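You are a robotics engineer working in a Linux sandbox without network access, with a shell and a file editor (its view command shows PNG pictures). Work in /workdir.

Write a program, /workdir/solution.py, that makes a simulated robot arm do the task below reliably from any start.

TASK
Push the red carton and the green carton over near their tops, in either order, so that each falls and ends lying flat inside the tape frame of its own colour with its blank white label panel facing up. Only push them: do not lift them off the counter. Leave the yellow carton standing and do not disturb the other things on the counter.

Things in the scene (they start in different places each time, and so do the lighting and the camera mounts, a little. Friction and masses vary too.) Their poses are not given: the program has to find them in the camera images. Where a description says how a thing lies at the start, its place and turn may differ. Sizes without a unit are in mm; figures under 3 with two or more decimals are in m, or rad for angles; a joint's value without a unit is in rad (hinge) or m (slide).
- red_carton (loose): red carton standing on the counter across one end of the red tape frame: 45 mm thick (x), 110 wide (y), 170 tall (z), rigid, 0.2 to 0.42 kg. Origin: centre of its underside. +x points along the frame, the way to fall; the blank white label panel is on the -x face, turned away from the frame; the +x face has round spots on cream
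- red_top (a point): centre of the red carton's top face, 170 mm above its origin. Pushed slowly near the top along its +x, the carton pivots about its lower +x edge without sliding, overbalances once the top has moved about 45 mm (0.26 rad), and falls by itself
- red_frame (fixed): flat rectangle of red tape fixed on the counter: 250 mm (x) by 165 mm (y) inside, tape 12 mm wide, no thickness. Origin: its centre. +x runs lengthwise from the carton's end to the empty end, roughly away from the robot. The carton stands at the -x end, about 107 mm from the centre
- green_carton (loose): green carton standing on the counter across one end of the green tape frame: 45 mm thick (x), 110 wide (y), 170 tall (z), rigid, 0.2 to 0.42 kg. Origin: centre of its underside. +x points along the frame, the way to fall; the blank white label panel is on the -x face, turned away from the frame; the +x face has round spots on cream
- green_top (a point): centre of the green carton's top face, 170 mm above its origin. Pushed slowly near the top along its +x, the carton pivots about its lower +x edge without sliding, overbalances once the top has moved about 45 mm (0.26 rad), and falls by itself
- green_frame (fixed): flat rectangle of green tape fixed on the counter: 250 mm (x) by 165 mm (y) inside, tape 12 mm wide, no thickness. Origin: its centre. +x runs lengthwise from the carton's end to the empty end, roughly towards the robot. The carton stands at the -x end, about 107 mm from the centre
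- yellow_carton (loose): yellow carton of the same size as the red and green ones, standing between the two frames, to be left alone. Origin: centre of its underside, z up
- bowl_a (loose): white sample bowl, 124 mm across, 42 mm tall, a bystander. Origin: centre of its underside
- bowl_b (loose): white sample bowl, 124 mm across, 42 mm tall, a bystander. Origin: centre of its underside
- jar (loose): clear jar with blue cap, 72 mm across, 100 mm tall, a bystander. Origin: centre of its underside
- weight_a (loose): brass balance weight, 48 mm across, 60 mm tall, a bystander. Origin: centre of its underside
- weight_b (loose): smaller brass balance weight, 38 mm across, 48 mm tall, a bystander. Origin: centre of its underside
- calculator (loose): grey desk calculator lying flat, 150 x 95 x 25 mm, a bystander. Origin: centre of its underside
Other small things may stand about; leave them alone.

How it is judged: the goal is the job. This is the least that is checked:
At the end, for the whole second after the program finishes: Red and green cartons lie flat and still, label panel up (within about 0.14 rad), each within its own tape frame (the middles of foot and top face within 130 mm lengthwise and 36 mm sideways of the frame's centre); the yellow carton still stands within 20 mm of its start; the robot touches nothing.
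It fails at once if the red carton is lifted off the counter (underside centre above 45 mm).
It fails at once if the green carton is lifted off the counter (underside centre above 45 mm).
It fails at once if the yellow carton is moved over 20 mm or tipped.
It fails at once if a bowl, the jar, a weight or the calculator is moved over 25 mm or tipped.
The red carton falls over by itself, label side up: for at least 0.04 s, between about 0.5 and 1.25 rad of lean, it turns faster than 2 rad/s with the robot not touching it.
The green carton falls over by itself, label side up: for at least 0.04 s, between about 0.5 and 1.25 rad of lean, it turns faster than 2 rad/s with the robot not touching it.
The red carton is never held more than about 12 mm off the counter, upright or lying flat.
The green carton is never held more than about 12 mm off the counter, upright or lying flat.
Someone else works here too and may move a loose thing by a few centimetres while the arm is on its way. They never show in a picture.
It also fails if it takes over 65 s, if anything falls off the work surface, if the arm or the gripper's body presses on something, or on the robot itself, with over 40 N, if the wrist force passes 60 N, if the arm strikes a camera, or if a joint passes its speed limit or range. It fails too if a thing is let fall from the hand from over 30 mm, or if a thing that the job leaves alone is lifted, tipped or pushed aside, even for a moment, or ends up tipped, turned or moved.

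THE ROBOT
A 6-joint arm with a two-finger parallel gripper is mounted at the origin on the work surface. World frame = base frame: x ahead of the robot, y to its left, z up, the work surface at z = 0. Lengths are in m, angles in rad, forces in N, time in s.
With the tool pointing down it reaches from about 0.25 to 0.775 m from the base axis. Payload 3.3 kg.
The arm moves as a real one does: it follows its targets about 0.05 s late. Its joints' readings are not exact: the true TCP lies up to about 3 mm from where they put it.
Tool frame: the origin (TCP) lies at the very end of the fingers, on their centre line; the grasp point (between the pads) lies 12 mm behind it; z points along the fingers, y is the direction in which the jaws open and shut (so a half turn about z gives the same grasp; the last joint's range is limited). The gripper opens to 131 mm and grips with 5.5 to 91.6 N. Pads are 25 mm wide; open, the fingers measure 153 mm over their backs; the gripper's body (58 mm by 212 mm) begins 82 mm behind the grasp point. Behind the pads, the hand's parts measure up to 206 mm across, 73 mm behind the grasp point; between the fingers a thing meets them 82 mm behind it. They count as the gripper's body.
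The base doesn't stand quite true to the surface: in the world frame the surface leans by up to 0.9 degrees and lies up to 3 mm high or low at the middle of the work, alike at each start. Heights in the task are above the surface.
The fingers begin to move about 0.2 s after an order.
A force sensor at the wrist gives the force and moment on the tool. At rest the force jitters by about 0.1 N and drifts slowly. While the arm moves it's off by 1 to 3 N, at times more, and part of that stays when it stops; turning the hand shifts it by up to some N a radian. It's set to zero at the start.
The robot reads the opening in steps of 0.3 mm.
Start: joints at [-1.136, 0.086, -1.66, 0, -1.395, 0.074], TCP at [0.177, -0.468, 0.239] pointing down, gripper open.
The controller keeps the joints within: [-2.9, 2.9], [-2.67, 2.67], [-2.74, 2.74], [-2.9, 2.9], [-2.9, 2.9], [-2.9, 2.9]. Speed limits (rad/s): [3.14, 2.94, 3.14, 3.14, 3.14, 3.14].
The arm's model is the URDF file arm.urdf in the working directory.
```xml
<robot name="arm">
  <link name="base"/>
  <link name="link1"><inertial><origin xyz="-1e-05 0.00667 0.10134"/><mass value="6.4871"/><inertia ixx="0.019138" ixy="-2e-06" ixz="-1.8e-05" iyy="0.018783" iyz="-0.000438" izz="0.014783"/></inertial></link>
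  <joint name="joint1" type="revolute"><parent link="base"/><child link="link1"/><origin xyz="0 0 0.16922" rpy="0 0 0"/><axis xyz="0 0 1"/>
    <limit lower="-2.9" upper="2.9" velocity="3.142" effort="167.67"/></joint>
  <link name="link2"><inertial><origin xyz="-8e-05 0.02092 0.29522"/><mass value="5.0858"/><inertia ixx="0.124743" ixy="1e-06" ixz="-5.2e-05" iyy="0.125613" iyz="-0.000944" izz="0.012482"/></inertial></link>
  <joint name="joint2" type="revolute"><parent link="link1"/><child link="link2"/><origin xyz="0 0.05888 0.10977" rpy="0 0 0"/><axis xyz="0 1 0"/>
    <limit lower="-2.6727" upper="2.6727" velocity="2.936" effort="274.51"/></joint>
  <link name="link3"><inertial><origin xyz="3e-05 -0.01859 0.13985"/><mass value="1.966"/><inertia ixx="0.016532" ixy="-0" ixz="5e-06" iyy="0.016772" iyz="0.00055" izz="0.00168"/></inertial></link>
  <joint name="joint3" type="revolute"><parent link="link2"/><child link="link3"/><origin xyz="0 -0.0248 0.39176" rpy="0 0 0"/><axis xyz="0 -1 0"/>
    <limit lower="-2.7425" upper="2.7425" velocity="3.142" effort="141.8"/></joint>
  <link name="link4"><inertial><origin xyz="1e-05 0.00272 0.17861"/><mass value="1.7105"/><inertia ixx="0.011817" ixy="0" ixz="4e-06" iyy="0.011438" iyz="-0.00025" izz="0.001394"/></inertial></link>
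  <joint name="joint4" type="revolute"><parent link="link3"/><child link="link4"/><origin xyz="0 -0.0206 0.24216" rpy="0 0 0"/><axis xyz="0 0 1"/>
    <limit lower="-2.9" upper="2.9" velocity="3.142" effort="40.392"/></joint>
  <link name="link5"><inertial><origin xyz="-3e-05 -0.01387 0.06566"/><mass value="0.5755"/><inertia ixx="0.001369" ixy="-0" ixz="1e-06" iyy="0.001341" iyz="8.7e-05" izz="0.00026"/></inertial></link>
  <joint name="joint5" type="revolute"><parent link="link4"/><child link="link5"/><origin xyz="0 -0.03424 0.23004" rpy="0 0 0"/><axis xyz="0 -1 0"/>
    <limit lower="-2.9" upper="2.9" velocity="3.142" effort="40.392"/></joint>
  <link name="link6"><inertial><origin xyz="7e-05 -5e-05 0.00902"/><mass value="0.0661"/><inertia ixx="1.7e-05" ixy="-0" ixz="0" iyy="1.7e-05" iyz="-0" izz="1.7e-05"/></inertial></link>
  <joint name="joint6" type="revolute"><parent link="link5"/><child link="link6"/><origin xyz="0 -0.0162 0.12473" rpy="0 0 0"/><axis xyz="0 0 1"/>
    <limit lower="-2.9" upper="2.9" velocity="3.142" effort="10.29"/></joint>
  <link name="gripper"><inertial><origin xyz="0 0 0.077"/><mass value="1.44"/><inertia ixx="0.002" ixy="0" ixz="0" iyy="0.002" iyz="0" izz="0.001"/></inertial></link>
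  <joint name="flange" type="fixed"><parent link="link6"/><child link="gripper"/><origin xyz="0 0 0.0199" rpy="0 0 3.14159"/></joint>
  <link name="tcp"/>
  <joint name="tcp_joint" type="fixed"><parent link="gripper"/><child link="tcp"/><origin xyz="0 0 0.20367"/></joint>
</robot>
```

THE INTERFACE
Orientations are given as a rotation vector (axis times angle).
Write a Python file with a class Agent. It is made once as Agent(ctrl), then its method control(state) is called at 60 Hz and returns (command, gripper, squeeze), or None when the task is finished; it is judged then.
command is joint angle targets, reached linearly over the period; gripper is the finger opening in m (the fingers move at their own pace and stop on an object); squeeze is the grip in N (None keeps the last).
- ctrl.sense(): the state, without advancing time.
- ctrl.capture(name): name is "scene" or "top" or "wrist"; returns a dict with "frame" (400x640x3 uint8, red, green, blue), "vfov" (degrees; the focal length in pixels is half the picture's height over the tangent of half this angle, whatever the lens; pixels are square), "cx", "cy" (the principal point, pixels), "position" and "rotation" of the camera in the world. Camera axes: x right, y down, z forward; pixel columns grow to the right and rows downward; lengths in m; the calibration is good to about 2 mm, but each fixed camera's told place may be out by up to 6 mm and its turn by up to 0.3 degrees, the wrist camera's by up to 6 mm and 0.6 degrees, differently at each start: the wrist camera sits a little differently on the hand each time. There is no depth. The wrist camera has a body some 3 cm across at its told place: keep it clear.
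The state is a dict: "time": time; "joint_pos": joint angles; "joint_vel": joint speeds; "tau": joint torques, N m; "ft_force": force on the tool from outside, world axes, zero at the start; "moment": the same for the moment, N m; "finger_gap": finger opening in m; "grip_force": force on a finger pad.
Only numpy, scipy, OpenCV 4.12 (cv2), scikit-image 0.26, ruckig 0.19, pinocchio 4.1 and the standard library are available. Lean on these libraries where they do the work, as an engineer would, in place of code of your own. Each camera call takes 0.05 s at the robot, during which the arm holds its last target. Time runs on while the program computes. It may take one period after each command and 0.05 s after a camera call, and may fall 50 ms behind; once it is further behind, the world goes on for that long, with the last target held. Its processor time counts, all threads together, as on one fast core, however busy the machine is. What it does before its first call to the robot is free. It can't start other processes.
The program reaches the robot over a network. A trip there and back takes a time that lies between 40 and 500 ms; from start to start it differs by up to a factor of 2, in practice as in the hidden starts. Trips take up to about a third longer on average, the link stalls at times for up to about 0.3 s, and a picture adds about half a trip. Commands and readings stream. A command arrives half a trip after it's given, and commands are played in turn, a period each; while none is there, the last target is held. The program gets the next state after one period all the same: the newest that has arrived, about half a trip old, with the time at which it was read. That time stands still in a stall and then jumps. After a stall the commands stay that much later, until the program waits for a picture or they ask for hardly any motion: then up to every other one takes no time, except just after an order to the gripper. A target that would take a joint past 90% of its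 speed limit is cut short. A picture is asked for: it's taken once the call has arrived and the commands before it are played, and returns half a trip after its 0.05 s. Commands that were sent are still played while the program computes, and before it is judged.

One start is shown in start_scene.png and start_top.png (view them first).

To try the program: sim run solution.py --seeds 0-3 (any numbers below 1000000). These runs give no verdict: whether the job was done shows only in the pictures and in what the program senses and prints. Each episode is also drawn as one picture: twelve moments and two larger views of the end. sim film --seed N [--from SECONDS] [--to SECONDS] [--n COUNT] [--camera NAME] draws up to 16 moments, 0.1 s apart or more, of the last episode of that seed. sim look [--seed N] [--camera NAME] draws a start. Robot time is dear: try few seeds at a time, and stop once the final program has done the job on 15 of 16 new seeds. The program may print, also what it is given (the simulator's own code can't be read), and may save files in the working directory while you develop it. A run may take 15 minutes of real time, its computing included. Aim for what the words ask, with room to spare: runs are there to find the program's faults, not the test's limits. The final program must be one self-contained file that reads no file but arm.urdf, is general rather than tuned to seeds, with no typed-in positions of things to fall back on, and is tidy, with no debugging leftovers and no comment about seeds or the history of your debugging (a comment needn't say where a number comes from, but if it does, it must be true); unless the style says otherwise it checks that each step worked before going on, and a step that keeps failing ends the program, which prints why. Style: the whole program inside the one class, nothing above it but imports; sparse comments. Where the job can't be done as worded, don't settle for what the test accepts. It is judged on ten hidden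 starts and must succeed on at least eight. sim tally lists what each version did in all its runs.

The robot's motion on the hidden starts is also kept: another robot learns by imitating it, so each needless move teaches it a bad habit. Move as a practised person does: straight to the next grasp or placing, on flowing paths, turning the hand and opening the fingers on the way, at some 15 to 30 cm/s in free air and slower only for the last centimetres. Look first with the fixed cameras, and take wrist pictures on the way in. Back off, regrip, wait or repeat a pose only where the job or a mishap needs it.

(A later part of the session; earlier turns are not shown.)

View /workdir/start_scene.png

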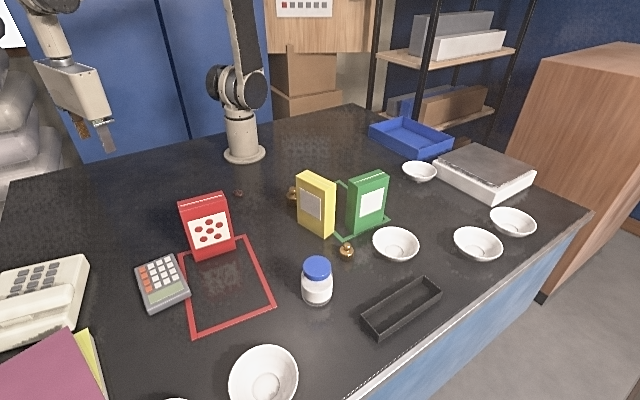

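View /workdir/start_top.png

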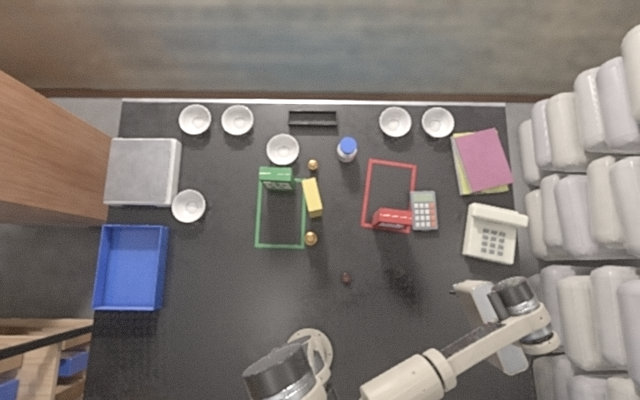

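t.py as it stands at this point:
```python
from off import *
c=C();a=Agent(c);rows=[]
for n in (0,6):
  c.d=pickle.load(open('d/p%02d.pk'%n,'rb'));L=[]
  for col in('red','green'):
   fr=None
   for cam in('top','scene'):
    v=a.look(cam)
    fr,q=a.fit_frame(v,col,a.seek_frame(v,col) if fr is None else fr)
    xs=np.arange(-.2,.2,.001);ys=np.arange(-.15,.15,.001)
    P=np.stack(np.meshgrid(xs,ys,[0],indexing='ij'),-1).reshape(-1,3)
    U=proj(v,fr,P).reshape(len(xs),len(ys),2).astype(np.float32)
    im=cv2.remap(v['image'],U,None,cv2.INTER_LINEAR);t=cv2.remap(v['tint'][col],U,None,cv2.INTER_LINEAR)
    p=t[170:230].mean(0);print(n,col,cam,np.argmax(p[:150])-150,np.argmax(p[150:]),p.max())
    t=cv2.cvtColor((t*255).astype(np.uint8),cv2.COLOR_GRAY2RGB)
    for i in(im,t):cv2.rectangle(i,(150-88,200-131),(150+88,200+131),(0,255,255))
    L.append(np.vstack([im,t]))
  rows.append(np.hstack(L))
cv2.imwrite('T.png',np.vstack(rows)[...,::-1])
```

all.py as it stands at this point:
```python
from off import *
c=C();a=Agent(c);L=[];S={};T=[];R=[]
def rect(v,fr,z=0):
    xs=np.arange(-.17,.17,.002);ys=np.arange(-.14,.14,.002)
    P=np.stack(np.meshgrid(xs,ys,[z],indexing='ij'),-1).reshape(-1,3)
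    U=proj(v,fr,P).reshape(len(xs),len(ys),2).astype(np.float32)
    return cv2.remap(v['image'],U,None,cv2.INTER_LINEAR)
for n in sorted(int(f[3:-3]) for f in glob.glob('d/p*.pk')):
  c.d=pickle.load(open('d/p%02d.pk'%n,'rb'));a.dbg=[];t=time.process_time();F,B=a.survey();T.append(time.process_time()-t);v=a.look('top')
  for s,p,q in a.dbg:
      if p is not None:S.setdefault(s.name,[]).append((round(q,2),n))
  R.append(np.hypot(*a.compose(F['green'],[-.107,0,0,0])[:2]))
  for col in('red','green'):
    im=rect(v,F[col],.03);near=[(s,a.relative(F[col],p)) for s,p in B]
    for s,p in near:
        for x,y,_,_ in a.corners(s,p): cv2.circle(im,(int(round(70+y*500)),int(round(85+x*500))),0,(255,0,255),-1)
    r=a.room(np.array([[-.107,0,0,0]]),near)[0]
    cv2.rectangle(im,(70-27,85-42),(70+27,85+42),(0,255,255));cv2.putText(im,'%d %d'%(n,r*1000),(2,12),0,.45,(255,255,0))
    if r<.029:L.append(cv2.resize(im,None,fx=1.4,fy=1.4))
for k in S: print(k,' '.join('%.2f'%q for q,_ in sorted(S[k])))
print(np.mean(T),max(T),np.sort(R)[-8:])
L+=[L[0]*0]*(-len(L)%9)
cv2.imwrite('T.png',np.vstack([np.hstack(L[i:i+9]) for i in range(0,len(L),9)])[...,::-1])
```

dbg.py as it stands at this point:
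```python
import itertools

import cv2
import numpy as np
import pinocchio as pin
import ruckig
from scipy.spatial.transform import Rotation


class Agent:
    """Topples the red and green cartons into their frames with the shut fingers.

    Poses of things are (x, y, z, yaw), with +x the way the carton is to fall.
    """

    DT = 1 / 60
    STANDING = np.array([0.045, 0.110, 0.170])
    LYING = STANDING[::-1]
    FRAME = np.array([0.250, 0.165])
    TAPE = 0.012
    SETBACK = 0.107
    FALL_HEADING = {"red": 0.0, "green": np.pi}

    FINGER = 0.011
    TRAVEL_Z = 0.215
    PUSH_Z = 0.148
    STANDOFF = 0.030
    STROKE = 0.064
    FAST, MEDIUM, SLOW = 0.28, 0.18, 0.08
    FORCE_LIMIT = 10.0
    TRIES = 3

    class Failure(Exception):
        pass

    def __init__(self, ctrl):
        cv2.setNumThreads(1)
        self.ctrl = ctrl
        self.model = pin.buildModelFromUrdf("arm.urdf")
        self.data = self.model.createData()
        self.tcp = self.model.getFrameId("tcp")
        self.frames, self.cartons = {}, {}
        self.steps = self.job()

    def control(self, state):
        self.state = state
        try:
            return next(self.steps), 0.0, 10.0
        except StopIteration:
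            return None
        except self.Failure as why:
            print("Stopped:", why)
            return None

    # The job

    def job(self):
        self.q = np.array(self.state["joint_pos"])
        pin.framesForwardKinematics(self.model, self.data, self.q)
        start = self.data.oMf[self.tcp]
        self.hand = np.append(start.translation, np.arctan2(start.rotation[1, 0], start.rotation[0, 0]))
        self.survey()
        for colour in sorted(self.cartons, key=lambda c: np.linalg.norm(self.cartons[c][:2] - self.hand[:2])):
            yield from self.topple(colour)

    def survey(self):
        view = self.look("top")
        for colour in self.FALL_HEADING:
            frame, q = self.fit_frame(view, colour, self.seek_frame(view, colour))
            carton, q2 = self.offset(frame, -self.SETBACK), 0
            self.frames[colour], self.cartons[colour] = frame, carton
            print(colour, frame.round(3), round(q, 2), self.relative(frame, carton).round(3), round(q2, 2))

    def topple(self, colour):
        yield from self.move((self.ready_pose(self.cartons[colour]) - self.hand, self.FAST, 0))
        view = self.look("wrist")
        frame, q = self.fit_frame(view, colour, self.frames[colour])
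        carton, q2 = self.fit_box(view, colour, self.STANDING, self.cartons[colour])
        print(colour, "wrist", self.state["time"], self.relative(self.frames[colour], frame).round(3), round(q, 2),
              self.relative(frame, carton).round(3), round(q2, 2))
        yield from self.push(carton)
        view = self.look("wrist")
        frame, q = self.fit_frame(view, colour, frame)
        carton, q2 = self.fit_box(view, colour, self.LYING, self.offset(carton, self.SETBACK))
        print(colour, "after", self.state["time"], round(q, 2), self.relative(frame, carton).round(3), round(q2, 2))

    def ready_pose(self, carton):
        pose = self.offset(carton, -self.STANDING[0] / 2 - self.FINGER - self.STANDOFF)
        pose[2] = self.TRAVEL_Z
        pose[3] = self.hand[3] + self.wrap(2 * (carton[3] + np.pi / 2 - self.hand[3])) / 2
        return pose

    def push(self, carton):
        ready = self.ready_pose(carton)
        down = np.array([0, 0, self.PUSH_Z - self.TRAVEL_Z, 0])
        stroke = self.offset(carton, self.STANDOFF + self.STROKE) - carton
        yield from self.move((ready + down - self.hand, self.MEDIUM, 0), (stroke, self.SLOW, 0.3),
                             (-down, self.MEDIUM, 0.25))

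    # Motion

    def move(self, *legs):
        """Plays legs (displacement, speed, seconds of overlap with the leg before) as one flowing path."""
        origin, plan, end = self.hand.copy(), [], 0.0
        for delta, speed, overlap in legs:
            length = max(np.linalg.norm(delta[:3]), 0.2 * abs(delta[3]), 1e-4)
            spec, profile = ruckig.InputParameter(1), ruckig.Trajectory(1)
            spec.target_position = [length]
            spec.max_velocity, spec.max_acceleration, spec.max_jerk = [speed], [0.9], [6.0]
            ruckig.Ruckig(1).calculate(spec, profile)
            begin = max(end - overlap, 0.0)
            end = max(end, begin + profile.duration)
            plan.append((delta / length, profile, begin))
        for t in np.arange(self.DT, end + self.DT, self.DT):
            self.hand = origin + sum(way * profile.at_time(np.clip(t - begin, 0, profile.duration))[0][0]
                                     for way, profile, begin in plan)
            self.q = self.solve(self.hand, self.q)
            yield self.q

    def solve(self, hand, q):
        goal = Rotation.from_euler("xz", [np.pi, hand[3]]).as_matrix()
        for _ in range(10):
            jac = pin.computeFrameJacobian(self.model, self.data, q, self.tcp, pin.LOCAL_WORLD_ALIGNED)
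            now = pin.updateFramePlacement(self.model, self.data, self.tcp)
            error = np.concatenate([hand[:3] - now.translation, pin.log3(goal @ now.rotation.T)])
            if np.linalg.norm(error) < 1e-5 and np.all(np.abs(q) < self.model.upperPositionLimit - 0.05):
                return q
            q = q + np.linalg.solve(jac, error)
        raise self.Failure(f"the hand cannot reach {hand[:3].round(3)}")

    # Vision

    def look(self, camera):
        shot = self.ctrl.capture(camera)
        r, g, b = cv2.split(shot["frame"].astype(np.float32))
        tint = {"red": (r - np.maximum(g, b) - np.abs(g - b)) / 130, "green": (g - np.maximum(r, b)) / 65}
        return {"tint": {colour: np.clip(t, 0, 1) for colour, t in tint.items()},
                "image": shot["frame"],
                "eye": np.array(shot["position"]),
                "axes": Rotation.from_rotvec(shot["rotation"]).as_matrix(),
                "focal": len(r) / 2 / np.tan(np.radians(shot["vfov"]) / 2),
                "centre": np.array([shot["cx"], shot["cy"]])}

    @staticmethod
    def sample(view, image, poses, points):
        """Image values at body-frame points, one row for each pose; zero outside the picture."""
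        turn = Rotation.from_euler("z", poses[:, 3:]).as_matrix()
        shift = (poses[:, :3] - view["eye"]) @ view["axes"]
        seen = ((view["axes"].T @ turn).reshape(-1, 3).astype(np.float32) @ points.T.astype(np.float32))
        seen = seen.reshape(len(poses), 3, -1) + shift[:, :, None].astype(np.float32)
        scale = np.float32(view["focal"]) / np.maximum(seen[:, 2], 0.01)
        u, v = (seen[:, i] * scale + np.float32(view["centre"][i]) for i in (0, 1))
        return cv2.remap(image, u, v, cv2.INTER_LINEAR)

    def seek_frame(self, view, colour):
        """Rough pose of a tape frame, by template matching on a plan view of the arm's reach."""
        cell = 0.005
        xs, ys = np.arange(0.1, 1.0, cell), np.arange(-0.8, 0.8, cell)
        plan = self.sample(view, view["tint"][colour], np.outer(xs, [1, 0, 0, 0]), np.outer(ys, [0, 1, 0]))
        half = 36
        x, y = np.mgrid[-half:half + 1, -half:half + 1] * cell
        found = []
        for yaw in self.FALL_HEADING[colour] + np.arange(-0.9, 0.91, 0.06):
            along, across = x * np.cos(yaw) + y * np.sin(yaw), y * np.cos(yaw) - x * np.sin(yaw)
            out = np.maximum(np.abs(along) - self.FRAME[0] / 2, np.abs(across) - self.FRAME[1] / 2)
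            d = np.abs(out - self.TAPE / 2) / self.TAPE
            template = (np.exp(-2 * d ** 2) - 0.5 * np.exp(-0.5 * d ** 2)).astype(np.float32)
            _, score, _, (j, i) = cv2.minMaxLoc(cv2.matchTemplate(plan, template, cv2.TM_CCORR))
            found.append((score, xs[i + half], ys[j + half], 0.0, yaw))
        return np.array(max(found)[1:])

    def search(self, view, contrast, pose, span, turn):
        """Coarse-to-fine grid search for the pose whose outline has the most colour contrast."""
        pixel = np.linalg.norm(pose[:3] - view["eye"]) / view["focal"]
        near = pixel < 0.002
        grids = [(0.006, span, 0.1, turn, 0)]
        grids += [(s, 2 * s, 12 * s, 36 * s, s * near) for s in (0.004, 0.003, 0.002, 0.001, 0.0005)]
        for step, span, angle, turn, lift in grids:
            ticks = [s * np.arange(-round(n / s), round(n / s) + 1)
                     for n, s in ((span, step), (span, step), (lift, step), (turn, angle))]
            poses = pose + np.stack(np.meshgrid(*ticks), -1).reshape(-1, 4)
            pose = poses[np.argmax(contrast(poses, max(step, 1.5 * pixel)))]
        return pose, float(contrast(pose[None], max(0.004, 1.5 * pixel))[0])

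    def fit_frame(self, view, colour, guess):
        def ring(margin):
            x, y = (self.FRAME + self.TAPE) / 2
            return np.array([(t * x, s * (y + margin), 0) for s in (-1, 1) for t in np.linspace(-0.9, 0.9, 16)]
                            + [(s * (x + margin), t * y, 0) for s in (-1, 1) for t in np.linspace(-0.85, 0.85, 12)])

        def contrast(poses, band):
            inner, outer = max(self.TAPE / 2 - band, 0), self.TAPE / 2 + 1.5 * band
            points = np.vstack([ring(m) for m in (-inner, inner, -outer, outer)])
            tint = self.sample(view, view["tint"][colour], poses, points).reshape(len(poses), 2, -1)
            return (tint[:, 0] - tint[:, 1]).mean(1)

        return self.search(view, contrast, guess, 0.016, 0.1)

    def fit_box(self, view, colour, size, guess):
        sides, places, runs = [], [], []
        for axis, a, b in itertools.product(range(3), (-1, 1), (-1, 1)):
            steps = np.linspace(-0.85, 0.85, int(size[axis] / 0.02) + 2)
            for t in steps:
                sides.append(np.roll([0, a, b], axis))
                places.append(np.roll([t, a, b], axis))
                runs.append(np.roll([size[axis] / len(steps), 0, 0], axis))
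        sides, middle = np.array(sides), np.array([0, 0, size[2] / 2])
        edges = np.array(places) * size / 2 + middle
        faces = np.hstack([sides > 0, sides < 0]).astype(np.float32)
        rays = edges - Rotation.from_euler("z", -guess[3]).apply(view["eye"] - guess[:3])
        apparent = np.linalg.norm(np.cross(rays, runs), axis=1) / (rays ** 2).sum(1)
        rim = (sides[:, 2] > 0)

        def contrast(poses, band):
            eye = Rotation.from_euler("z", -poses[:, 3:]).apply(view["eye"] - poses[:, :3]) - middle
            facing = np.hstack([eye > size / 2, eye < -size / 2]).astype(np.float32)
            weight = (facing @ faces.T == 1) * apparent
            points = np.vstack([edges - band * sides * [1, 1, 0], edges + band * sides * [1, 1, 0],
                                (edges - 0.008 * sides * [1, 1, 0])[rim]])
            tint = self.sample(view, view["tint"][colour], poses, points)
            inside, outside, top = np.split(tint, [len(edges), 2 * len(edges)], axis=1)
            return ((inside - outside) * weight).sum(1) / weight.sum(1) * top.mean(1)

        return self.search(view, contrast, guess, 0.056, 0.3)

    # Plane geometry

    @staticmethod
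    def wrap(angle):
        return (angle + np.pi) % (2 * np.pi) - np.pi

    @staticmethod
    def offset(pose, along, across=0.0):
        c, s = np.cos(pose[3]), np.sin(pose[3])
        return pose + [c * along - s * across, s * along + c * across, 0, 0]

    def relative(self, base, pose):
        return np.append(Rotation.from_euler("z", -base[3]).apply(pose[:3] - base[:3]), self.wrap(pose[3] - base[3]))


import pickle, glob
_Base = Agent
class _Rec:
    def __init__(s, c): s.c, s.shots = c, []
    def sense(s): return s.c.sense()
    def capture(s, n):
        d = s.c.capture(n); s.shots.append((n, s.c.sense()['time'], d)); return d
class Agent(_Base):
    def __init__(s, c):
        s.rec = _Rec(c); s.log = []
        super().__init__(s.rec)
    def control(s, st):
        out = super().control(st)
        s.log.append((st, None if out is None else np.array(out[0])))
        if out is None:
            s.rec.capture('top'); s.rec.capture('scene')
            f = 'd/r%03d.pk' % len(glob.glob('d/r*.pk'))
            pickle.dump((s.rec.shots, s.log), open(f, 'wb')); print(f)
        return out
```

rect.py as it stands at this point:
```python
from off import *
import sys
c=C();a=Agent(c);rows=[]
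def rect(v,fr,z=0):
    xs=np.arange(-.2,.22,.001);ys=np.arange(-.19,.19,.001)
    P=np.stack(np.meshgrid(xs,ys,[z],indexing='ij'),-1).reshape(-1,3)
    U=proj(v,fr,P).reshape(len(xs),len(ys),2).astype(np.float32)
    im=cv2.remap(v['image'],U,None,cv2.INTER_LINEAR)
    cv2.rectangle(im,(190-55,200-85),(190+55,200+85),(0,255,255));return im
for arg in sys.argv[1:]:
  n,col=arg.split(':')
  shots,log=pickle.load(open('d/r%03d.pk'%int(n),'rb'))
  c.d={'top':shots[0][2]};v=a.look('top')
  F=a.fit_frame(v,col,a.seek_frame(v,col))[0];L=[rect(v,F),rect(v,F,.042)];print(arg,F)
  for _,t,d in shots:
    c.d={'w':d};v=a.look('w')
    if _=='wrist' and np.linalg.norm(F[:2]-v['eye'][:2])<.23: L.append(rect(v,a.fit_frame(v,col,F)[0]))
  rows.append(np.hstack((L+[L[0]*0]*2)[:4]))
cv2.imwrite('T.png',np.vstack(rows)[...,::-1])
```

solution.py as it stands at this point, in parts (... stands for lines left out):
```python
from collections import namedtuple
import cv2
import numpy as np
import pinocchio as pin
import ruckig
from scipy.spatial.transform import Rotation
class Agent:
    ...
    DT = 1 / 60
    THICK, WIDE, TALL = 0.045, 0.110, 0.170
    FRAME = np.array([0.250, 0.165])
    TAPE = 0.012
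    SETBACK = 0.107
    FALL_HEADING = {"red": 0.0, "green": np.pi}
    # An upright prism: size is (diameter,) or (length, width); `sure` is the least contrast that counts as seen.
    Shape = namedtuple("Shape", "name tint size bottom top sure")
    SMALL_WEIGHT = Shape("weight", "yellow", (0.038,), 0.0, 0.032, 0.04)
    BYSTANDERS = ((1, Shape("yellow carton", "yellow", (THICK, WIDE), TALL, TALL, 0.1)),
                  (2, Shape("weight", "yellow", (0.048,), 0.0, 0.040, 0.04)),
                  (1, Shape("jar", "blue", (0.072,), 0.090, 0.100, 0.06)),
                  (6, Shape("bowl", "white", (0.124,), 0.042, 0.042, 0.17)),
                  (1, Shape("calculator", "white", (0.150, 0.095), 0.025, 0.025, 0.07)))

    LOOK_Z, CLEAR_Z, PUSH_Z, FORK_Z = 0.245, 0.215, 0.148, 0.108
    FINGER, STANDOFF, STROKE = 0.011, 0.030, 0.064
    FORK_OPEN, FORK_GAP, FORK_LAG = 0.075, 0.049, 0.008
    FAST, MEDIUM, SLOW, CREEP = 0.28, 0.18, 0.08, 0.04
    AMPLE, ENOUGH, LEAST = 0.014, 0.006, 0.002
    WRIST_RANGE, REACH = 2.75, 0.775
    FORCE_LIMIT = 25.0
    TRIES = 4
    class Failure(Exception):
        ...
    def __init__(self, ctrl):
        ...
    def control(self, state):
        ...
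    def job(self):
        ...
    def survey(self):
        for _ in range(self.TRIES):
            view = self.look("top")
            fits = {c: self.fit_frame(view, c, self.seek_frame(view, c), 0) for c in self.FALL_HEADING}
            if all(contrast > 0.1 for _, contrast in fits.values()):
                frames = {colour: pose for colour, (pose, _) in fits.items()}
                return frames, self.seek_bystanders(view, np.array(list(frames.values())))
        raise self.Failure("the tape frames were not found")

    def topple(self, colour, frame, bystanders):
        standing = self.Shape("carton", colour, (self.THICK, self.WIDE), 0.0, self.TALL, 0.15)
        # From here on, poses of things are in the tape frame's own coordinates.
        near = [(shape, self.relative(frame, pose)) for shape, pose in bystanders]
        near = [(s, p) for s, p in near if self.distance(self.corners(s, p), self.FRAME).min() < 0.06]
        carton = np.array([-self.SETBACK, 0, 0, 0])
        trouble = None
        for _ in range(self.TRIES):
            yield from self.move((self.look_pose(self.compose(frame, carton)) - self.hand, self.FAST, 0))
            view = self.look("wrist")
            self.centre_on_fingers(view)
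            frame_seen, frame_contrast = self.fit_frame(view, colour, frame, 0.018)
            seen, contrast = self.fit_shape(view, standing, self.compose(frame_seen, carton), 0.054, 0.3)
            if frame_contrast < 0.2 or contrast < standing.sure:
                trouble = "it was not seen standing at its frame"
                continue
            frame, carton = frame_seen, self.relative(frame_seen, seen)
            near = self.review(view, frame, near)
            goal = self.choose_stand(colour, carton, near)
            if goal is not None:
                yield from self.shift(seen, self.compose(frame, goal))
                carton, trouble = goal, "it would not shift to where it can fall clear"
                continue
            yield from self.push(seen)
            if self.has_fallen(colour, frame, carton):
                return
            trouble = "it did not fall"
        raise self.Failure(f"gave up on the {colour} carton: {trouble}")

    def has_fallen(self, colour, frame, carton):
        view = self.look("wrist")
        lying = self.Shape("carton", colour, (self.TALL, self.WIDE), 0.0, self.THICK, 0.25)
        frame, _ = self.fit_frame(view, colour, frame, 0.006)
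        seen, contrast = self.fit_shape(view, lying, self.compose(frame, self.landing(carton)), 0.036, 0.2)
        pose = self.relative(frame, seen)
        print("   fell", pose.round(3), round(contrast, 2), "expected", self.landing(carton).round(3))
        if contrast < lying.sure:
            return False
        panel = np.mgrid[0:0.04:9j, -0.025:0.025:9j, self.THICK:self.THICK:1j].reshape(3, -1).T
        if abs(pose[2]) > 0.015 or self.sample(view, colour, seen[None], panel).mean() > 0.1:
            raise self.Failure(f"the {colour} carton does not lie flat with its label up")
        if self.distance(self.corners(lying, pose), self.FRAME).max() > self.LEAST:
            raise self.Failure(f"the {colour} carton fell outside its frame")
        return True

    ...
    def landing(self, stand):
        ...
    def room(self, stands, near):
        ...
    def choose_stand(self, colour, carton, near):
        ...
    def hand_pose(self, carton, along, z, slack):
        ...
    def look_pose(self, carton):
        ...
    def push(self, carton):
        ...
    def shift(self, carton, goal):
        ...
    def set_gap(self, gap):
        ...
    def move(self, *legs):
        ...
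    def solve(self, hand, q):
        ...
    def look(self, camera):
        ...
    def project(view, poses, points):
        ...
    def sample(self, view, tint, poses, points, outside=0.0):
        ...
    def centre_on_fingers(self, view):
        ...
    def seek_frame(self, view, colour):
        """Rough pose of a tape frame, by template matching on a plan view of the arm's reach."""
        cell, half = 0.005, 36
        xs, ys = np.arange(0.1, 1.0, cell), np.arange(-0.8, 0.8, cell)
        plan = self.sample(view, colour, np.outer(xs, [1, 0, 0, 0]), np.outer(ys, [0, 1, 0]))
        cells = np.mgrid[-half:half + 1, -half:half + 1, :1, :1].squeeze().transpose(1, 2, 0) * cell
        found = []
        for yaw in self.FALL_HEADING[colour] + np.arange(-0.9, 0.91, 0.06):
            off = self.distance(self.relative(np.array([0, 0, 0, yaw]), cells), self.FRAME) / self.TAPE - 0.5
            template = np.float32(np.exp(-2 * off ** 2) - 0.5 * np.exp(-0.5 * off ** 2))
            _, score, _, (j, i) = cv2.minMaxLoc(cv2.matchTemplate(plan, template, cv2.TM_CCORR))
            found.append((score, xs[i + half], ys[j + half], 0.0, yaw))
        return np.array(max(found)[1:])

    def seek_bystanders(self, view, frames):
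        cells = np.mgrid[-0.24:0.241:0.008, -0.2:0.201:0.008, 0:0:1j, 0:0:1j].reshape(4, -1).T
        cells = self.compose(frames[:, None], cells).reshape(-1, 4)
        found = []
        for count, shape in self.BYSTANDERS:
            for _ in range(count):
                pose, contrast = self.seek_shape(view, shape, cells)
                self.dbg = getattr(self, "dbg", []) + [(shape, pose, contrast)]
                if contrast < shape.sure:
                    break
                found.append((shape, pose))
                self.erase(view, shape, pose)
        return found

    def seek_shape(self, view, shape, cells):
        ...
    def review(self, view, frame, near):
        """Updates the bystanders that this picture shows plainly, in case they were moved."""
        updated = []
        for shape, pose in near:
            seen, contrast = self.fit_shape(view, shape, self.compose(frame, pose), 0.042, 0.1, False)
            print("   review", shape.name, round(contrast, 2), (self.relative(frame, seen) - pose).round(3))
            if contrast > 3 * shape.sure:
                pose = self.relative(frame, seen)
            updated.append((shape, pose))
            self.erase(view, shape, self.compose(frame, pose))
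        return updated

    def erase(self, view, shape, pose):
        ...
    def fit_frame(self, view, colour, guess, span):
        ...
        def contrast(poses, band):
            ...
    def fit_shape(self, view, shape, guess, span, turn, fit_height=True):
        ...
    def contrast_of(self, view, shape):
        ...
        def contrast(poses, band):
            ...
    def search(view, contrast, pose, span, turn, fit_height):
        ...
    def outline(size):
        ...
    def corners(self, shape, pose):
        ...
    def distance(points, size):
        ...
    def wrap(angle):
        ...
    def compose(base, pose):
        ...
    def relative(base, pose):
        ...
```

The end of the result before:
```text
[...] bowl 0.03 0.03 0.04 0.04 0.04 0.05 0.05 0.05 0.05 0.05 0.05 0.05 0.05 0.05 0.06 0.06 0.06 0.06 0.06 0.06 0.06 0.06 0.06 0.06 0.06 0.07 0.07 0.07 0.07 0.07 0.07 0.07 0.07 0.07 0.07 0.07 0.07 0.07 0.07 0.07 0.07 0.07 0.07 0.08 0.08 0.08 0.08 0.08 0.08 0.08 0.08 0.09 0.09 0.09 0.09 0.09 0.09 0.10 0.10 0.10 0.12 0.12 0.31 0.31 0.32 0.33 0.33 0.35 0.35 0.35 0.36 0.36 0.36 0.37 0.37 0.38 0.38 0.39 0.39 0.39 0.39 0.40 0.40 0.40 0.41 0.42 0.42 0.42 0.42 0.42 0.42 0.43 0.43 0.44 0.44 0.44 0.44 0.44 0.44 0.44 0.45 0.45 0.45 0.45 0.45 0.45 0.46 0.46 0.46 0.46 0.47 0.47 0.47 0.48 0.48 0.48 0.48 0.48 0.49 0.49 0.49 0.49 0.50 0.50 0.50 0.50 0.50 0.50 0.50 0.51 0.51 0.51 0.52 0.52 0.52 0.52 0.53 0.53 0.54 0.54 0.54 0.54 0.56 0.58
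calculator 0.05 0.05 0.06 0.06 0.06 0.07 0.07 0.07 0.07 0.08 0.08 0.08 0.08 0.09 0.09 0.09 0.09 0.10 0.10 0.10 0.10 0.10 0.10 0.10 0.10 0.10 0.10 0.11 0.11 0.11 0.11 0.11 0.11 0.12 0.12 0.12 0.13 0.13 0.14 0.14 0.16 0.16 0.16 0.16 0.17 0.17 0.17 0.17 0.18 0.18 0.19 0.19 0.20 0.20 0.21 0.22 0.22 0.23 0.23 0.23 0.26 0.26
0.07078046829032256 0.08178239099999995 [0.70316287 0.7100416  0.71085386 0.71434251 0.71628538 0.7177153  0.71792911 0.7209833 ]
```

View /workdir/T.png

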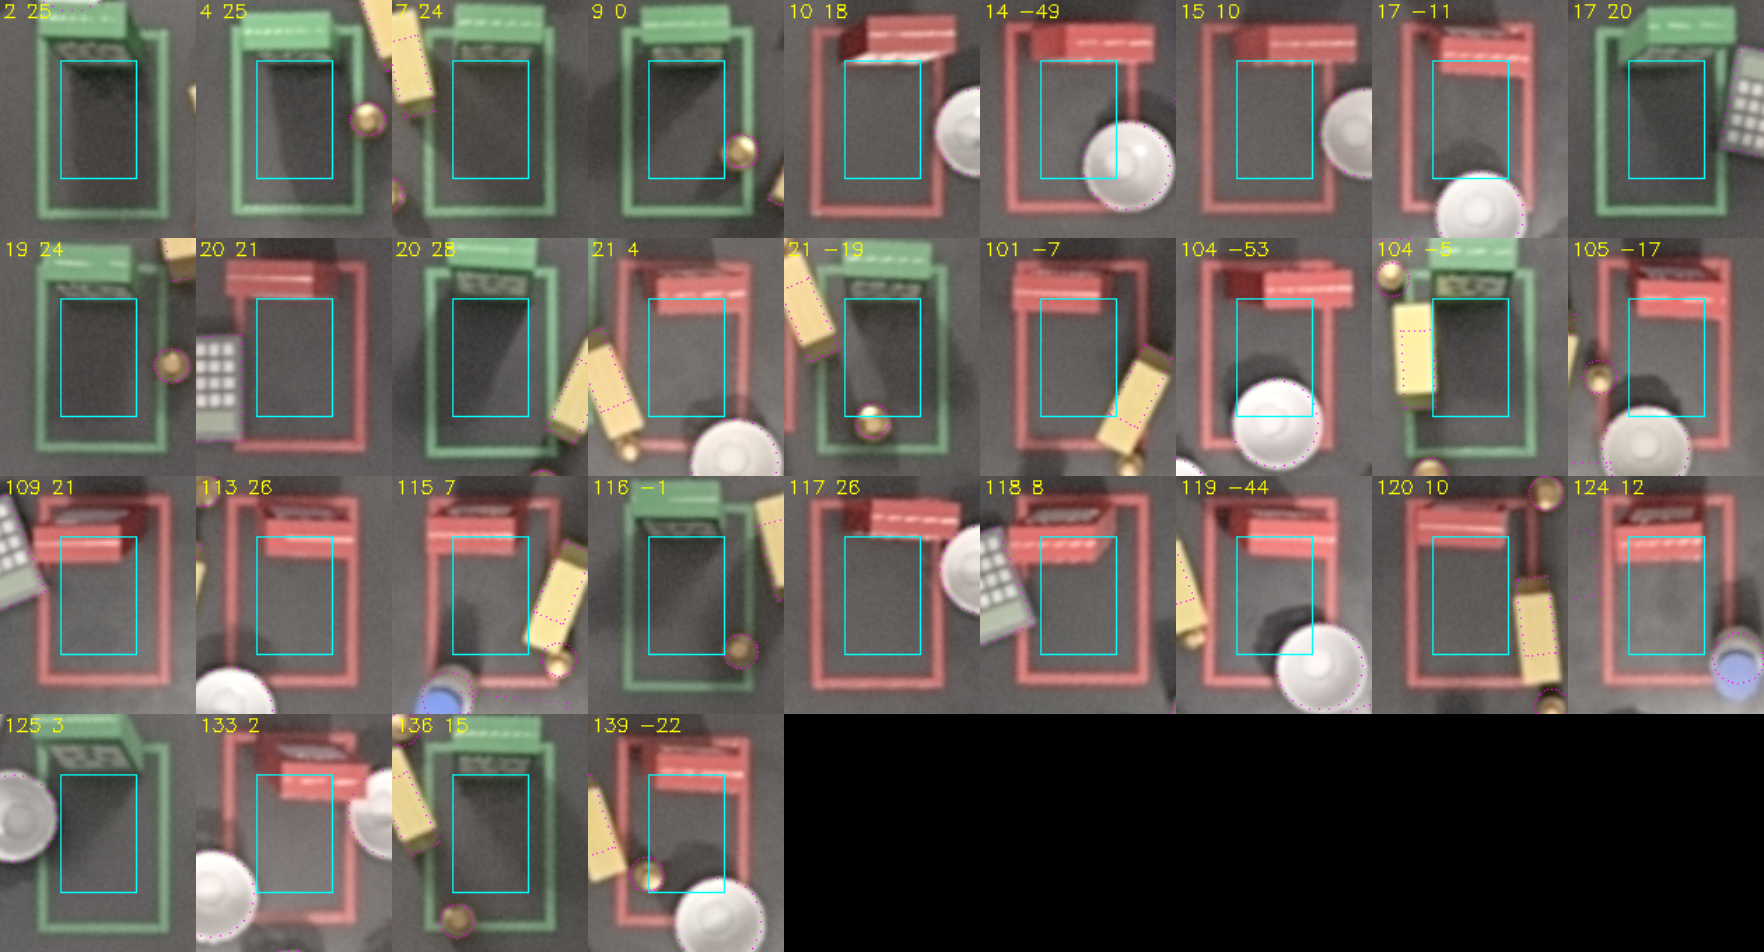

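```bash
cd /workdir; python3 - <<'E'
s=open('solution.py').read()
a=s.index('        cells = np.mgrid[-0.24');b=s.index('        found = []\n        for count')
s=s[:a]+'''        for colour, frame in frames.items():
            for tint in ("yellow", "white"):
                self.erase(view, self.standing(tint), self.compose(frame, [-self.SETBACK, 0, 0, 0]))
        centres = np.array(list(frames.values()))
        low, high = centres.min(0) - 0.22, centres.max(0) + 0.22
        cells = np.mgrid[low[0]:high[0]:0.008, low[1]:high[1]:0.008, :1, :1].reshape(4, -1).T
'''.replace("for colour, frame in frames.items()","for frame in frames.values()")+s[b:]
s=s.replace("self.seek_bystanders(view, np.array(list(frames.values())))","self.seek_bystanders(view, frames)")
s=s.replace('''        standing = self.Shape("carton", colour, (self.THICK, self.WIDE), 0.0, self.TALL, 0.15)
''','''        standing = self.standing(colour)
''').replace('''    def topple(''','''    def standing(self, tint):
        return self.Shape("carton", tint, (self.THICK, self.WIDE), 0.0, self.TALL, 0.15)

    def topple(''')
s=s.replace('''            seen, contrast = self.fit_shape(view, shape, self.compose(frame, pose), 0.042, 0.1, False)
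''','''            kinds = {shape, self.SMALL_WEIGHT} if shape.name == "weight" else {shape}
            fits = [(*self.fit_shape(view, kind, self.compose(frame, pose), 0.042, 0.1, False), kind) for kind in kinds]
            seen, contrast, kind = max(fits, key=lambda fit: fit[1])
''').replace('''                pose = self.relative(frame, seen)
            updated''','''                shape, pose = kind, self.relative(frame, seen)
            updated''').replace('"   review", shape.name,','"   review", shape.name, kind.size,').replace("0.025, 0.025, 0.07)","0.025, 0.025, 0.13)")
open('solution.py','w').write(s)
E
sed -i 's/if p is not None:S/if s.name=="calculator" and p is not None and min(a.distance(a.corners(s,a.relative(f,p)),a.FRAME).min() for f in F.values())<.03: print(n,round(q,2),p.round(2))\n      if p is not None:S/' all.py
OMP_NUM_THREADS=1 python3 all.py | cut -c1-330
sed -i "s/f = 'd\/r%03d.pk' % len(glob.glob('d\/r\*.pk'))/f = 'd\/r%03d.pk' % (s.rec.shots[0][2]['position'][0] * 1e8 % 1e5)/" wrap.txt
cat solution.py wrap.txt > dbg.py; sim run dbg.py --seeds 17-17;  sim run dbg.py --seeds 9-9
```

```text
1 0.1 [ 0.44 -0.41  0.    1.68]
2 0.16 [ 0.45 -0.43  0.    0.02]
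7 0.07 [ 0.81  0.3   0.   -0.11]
10 0.1 [ 0.49 -0.43  0.    1.63]
17 0.12 [ 0.54 -0.46  0.    3.03]
20 0.1 [ 0.46 -0.44  0.    0.04]
100 0.04 [0.73 0.26 0.   1.71]
109 0.15 [ 0.51 -0.5   0.    0.26]
110 0.08 [ 0.8  -0.06  0.    1.72]
115 0.07 [ 0.78 -0.05  0.    1.74]
118 0.16 [ 0.55 -0.45  0.    0.14]
123 0.06 [ 0.79 -0.17  0.    1.31]
126 0.2 [ 0.53 -0.48  0.    0.27]
129 0.16 [ 0.5  -0.47  0.    2.96]
134 0.16 [ 0.58 -0.48  0.    0.23]
135 0.24 [ 0.51 -0.48  0.    0.05]
137 0.17 [ 0.62 -0.45  0.    0.04]
yellow carton 0.19 0.20 0.21 0.21 0.21 0.21 0.21 0.21 0.22 0.22 0.22 0.22 0.22 0.23 0.23 0.23 0.23 0.23 0.24 0.24 0.24 0.24 0.24 0.24 0.24 0.25 0.25 0.25 0.25 0.25 0.25 0.25 0.25 0.25 0.26 0.26 0.26 0.26 0.26 0.26 0.27 0.27 0.27 0.27 0.27 0.27 0.28 0.28 0.28 0.28 0.29 0.29 0.29 0.29 0.29 0.29 0.30 0.30 0.30 0.32 0.32 0.32
weight 0.01 0.02 0.02 0.02 0.02 0.03 0.03 0.03 0.03 0.03 0.04 0.04 0.04 0.04 0.04 0.04 0.04 0.04 0.04 0.04 0.04 0.04 0.04 0.04 0.04 0.04 0.04 0.04 0.05 0.05 0.05 0.05 0.05 0.05 0.05 0.05 0.05 0.05 0.05 0.05 0.05 0.05 0.05 0.05 0.05 0.05 0.06 0.06 0.06 0.06 0.06 0.06 0.06 0.06 0.06 0.06 0.06 0.06 0.06 0.06 0.06 0.06 0.06 0.06 0.0
bowl 0.02 0.04 0.04 0.04 0.04 0.05 0.05 0.05 0.05 0.05 0.05 0.05 0.05 0.06 0.06 0.06 0.06 0.06 0.06 0.06 0.06 0.06 0.06 0.07 0.07 0.07 0.07 0.07 0.07 0.07 0.07 0.07 0.07 0.07 0.07 0.07 0.07 0.07 0.07 0.08 0.08 0.08 0.08 0.08 0.08 0.08 0.08 0.08 0.09 0.09 0.09 0.09 0.09 0.09 0.10 0.10 0.10 0.10 0.12 0.12 0.13 0.21 0.31 0.33 0.35 
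calculator 0.04 0.04 0.06 0.06 0.06 0.06 0.07 0.07 0.07 0.07 0.07 0.08 0.09 0.09 0.09 0.09 0.10 0.10 0.10 0.10 0.10 0.10 0.10 0.10 0.11 0.11 0.11 0.11 0.11 0.11 0.12 0.13 0.14 0.15 0.15 0.16 0.16 0.16 0.16 0.16 0.16 0.17 0.17 0.17 0.17 0.18 0.18 0.18 0.18 0.19 0.20 0.22 0.22 0.22 0.22 0.23 0.23 0.23 0.24 0.26 0.27
jar 0.06 0.07 0.08 0.09 0.09 0.10 0.10 0.11 0.11 0.11 0.11 0.11 0.12 0.12 0.13 0.13 0.14 0.14 0.15 0.15 0.16 0.16 0.16 0.16 0.16 0.17 0.18 0.18 0.18 0.18 0.18 0.18 0.18 0.18 0.19 0.19 0.19 0.19 0.19 0.19 0.20 0.20 0.20 0.21 0.21 0.21 0.21 0.22 0.22 0.22 0.23 0.23 0.24 0.24 0.25 0.26 0.27
0.0780661954354839 0.09822263700000011 [0.70316287 0.7100416  0.71085386 0.71434251 0.71628538 0.7177153  0.71792911 0.7209833 ]
seed 17: ran (17.83 s, 0.1 s of it while the program computed)
  peaks (forces smoothed over 0.04 s; joint_speed as a share of its limit): {'wrist_N': 4.81, 'joint_speed': 0.3}
  printed:
       pads 0.29 0.01 0.003 0.000336
    green 2.6 [-0.103 -0.007  0.001  0.012] room 0.0229 []
       fell [ 0.006 -0.007 -0.004  0.012] 0.75 expected [ 0.005 -0.006  0.001  0.012]
       pads 0.42 0.13 0.0025 0.000336
       review bowl (0.124,) 0.47 [-0.004  0.     0.     0.   ]
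    red 7.8 [-0.114 -0.005 -0.003 -0.036] room -0.0049 [('bowl', array([0.136, 0.013, 0.   , 0.102]))]
       shift [-0.018  0.     0.     0.06 ] to [-0.132 -0.004 -0.003  0.024] 0.0142
       pads 0.42 0.15 0.002 0.002016
       review bowl (0.124,) 0.5 [-0.004  0.001  0.     0.   ]
    red 13.2 [-0.133 -0.002 -0.004  0.018] room 0.0144 [('bowl', array([0.136, 0.013, 0.   , 0.102]))]
       fell [-0.021 -0.    -0.005  0.012] 0.71 expected [-0.025  0.    -0.004  0.018]
    Both cartons lie in their frames.
    d/r61975.pk
seed 17 drawn, picture: /workdir/pics/film_66_17.png
1 run
seed 9: ran (16.21 s, 0.09 s of it while the program computed)
  peaks (forces smoothed over 0.04 s; joint_speed as a share of its limit): {'wrist_N': 3.11, 'joint_speed': 0.22}
  printed:
       pads 0.5 0.02 -0.001 0.000336
       review jar (0.072,) 0.0 [-0.078 -0.049  0.     0.   ]
       review calculator (0.15, 0.095) 0.34 [ 0.002 -0.003  0.     0.006]
    red 1.8 [-0.111 -0.002  0.002 -0.06 ] room 0.0158 [('jar', array([ 0.208,  0.063,  0.   , -0.222])), ('calculator', array([-0.165, -0.17 ,  0.   , -0.204]))]
       fell [-0.001 -0.006 -0.003 -0.054] 0.63 expected [-0.003 -0.009  0.002 -0.06 ]
       pads 0.41 0.03 -0.0015 0.000336
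       review yellow carton (0.045, 0.11) 0.0 [ 0.083  0.04   0.    -0.376]
       review weight (0.038,) 0.23 [ 0.016 -0.006  0.     0.   ]
    green 6.6 [-0.099  0.005  0.002  0.024] room -0.0096 [('yellow carton', array([ 0.075,  0.161,  0.   , -2.026])), ('weight', array([ 0.061,  0.073,  0.   , -3.472]))]
       shift [-0.009 -0.003  0.    -0.12 ] to [-0.108  0.002  0.002 -0.096] 0.0129
       pads 0.33 0.02 0.0 0.001008
       review yellow carton (0.045, 0.11) 0.0 [ 0.083  0.04   0.    -0.376]
       review weight (0.038,) 0.25 [-0.001  0.     0.     0.   ]
    green 11.7 [-0.107  0.     0.003 -0.072] room 0.0108 [('yellow carton', array([ 0.075,  0.161,  0.   , -2.026])), ('weight', array([ 0.06 ,  0.073,  0.   , -3.472]))]
       fell [ 0.001 -0.008 -0.002 -0.078] 0.59 expected [ 0.001 -0.007  0.003 -0.072]
    Both cartons lie in their frames.
    d/r87821.pk
seed 9 drawn, picture: /workdir/pics/film_67_9.png
1 run
```

```bash
cd /workdir; sim film --seed 17 --from 7.5 --to 16.5 --n 16; cat > t.py <<'E'
import pickle,numpy as np,sys,pinocchio as pin
np.set_printoptions(suppress=True,precision=3,linewidth=200)
m=pin.buildModelFromUrdf('arm.urdf');d=m.createData()
shots,log=pickle.load(open(sys.argv[1],'rb'))
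for st,q in log[::6]:
  if float(sys.argv[2])<st['time']<float(sys.argv[3]):
    pin.framesForwardKinematics(m,d,st['joint_pos']);print('%.2f'%st['time'],d.oMf[m.getFrameId('tcp')].translation,st['ft_force'].round(1),'%.4f %.1f'%(st['finger_gap'],st['grip_force']))
E
python3 t.py d/r61975.pk 7.5 13.5; sed -i 's/a.seek_frame(v,col))/a.seek_frame(v,col),0)/; s/a.fit_frame(v,col,F)/a.fit_frame(v,col,F,.018)/; s/(L+\[L\[0\]\*0\]\*2)\[:4\]/(L[1:]+[L[0]*0]*4)[:5]/' rect.py; python3 rect.py 61975:red 87821:green
```

View /workdir/T.png

```text
picture: /workdir/pics/part_0_17.png
7.53 [0.47  0.098 0.241] [ 0.2  0.3 -0.4] 0.0003 0.0
7.62 [0.463 0.125 0.242] [0.4 1.  1.1] 0.0003 0.0
7.71 [0.456 0.145 0.242] [-0.8  0.6 -1. ] 0.0003 0.0
8.13 [0.446 0.178 0.245] [ 0.3 -0.3  0.5] 0.0003 0.0
8.23 [0.446 0.178 0.245] [ 0.2 -0.3  0.5] 0.0003 0.0
8.32 [0.446 0.178 0.245] [-0.3 -0.5  0.6] 0.0003 0.0
8.43 [0.45  0.177 0.243] [-2.3  0.4 -0.3] 0.0084 0.0
8.47 [0.453 0.175 0.242] [-2.4  0.9  0.5] 0.0148 0.0
8.63 [0.475 0.169 0.233] [-1.2  1.   0.1] 0.0528 0.0
8.72 [0.485 0.165 0.229] [-0.6  1.3  0.7] 0.0706 0.0
8.83 [0.501 0.159 0.224] [1.5 0.6 0.1] 0.0746 0.0
8.93 [0.509 0.157 0.22 ] [ 0.9 -0.5 -0.4] 0.0749 0.0
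9.03 [0.51  0.156 0.219] [ 0.  -0.2 -0.4] 0.0749 0.0
9.13 [0.511 0.157 0.219] [0.3 0.  1.4] 0.0749 0.0
9.22 [0.513 0.157 0.215] [0.4 0.7 1.1] 0.0749 0.0
9.33 [0.512 0.157 0.198] [0.8 0.  1. ] 0.0749 0.0
9.42 [0.512 0.157 0.182] [-0.6 -0.1  0.9] 0.0749 0.0
9.53 [0.511 0.157 0.161] [ 0.1 -0.7  0.3] 0.0749 0.0
9.63 [0.512 0.157 0.143] [-0.2 -0.4 -0.3] 0.0749 0.0
9.72 [0.511 0.157 0.128] [-0.6  0.3 -0.6] 0.0749 0.0
9.82 [0.51  0.156 0.116] [-0.  -0.6 -0.9] 0.0749 0.0
9.93 [0.51  0.156 0.114] [ 0.1 -0.   0.4] 0.0749 0.0
10.03 [0.51  0.156 0.114] [-0.3  0.   0.7] 0.0749 0.0
10.13 [0.51  0.156 0.114] [-0.2  0.   0.7] 0.0722 0.0
10.23 [0.51  0.156 0.114] [-0.2 -0.   0.7] 0.0548 0.0
10.33 [0.51  0.156 0.114] [-0.2 -0.1  0.8] 0.0497 0.0
10.43 [0.51  0.156 0.114] [-0.2  0.   0.7] 0.0491 0.0
10.53 [0.51  0.156 0.114] [ 0.6 -0.3  0.7] 0.0491 0.0
10.63 [0.506 0.157 0.113] [ 1.  -0.1  0.9] 0.0491 0.6
10.73 [0.501 0.157 0.113] [1.7 0.1 0.7] 0.0491 1.4
10.83 [0.496 0.158 0.113] [ 0.6 -0.2 -1.3] 0.0491 1.0
10.93 [0.492 0.159 0.114] [ 0.7  0.2 -1.4] 0.0491 1.0
11.03 [0.488 0.16  0.114] [ 1.2  0.4 -0.9] 0.0491 0.9
11.13 [0.485 0.16  0.114] [ 1.   0.2 -1.4] 0.0491 0.8
11.23 [0.484 0.161 0.114] [ 0.9 -0.3 -0.4] 0.0491 0.6
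11.32 [0.484 0.161 0.114] [ 0.8 -0.3 -0.3] 0.0491 0.5
11.43 [0.484 0.161 0.114] [ 0.2 -0.   0.2] 0.0568 0.0
11.53 [0.484 0.161 0.114] [-0.  -0.2  0.1] 0.0722 0.0
11.63 [0.484 0.161 0.114] [0.1 0.  0. ] 0.0746 0.0
11.73 [0.484 0.161 0.114] [ 0.1 -0.1  0.1] 0.0749 0.0
11.83 [0.484 0.161 0.115] [ 0.9 -0.1 -1.5] 0.0749 0.0
11.93 [0.483 0.16  0.124] [-0.3  0.7 -1.2] 0.0749 0.0
12.02 [0.484 0.161 0.14 ] [ 0.1 -0.5  0.7] 0.0749 0.0
12.13 [0.485 0.161 0.163] [ 1.5 -0.3  0.2] 0.0749 0.0
12.23 [0.485 0.161 0.181] [ 0.2  0.2 -0. ] 0.0749 0.0
12.32 [0.485 0.161 0.196] [0.5 0.3 0.2] 0.0749 0.0
12.43 [0.485 0.161 0.214] [0.2 0.  0.5] 0.0749 0.0
12.53 [0.486 0.161 0.221] [0.2 0.  1.4] 0.0749 0.0
12.62 [0.485 0.161 0.222] [-0.   0.   0.6] 0.0749 0.0
12.72 [0.485 0.161 0.222] [ 1.1  0.2 -0. ] 0.0749 0.0
12.83 [0.478 0.161 0.225] [ 2.5  0.4 -0.4] 0.0685 0.0
12.93 [0.463 0.162 0.23 ] [-0.2  0.4  0.2] 0.0477 0.0
13.02 [0.449 0.163 0.237] [ 0.7 -0.1  0.8] 0.0286 0.0
13.12 [0.435 0.164 0.244] [-0.9  0.2  1.6] 0.0054 0.0
13.43 [0.429 0.165 0.246] [-0.  -0.2  0.1] 0.0003 0.0
61975:red [ 0.615  0.161  0.    -0.102]
87821:green [0.448      0.0835     0.         3.47159265]
```

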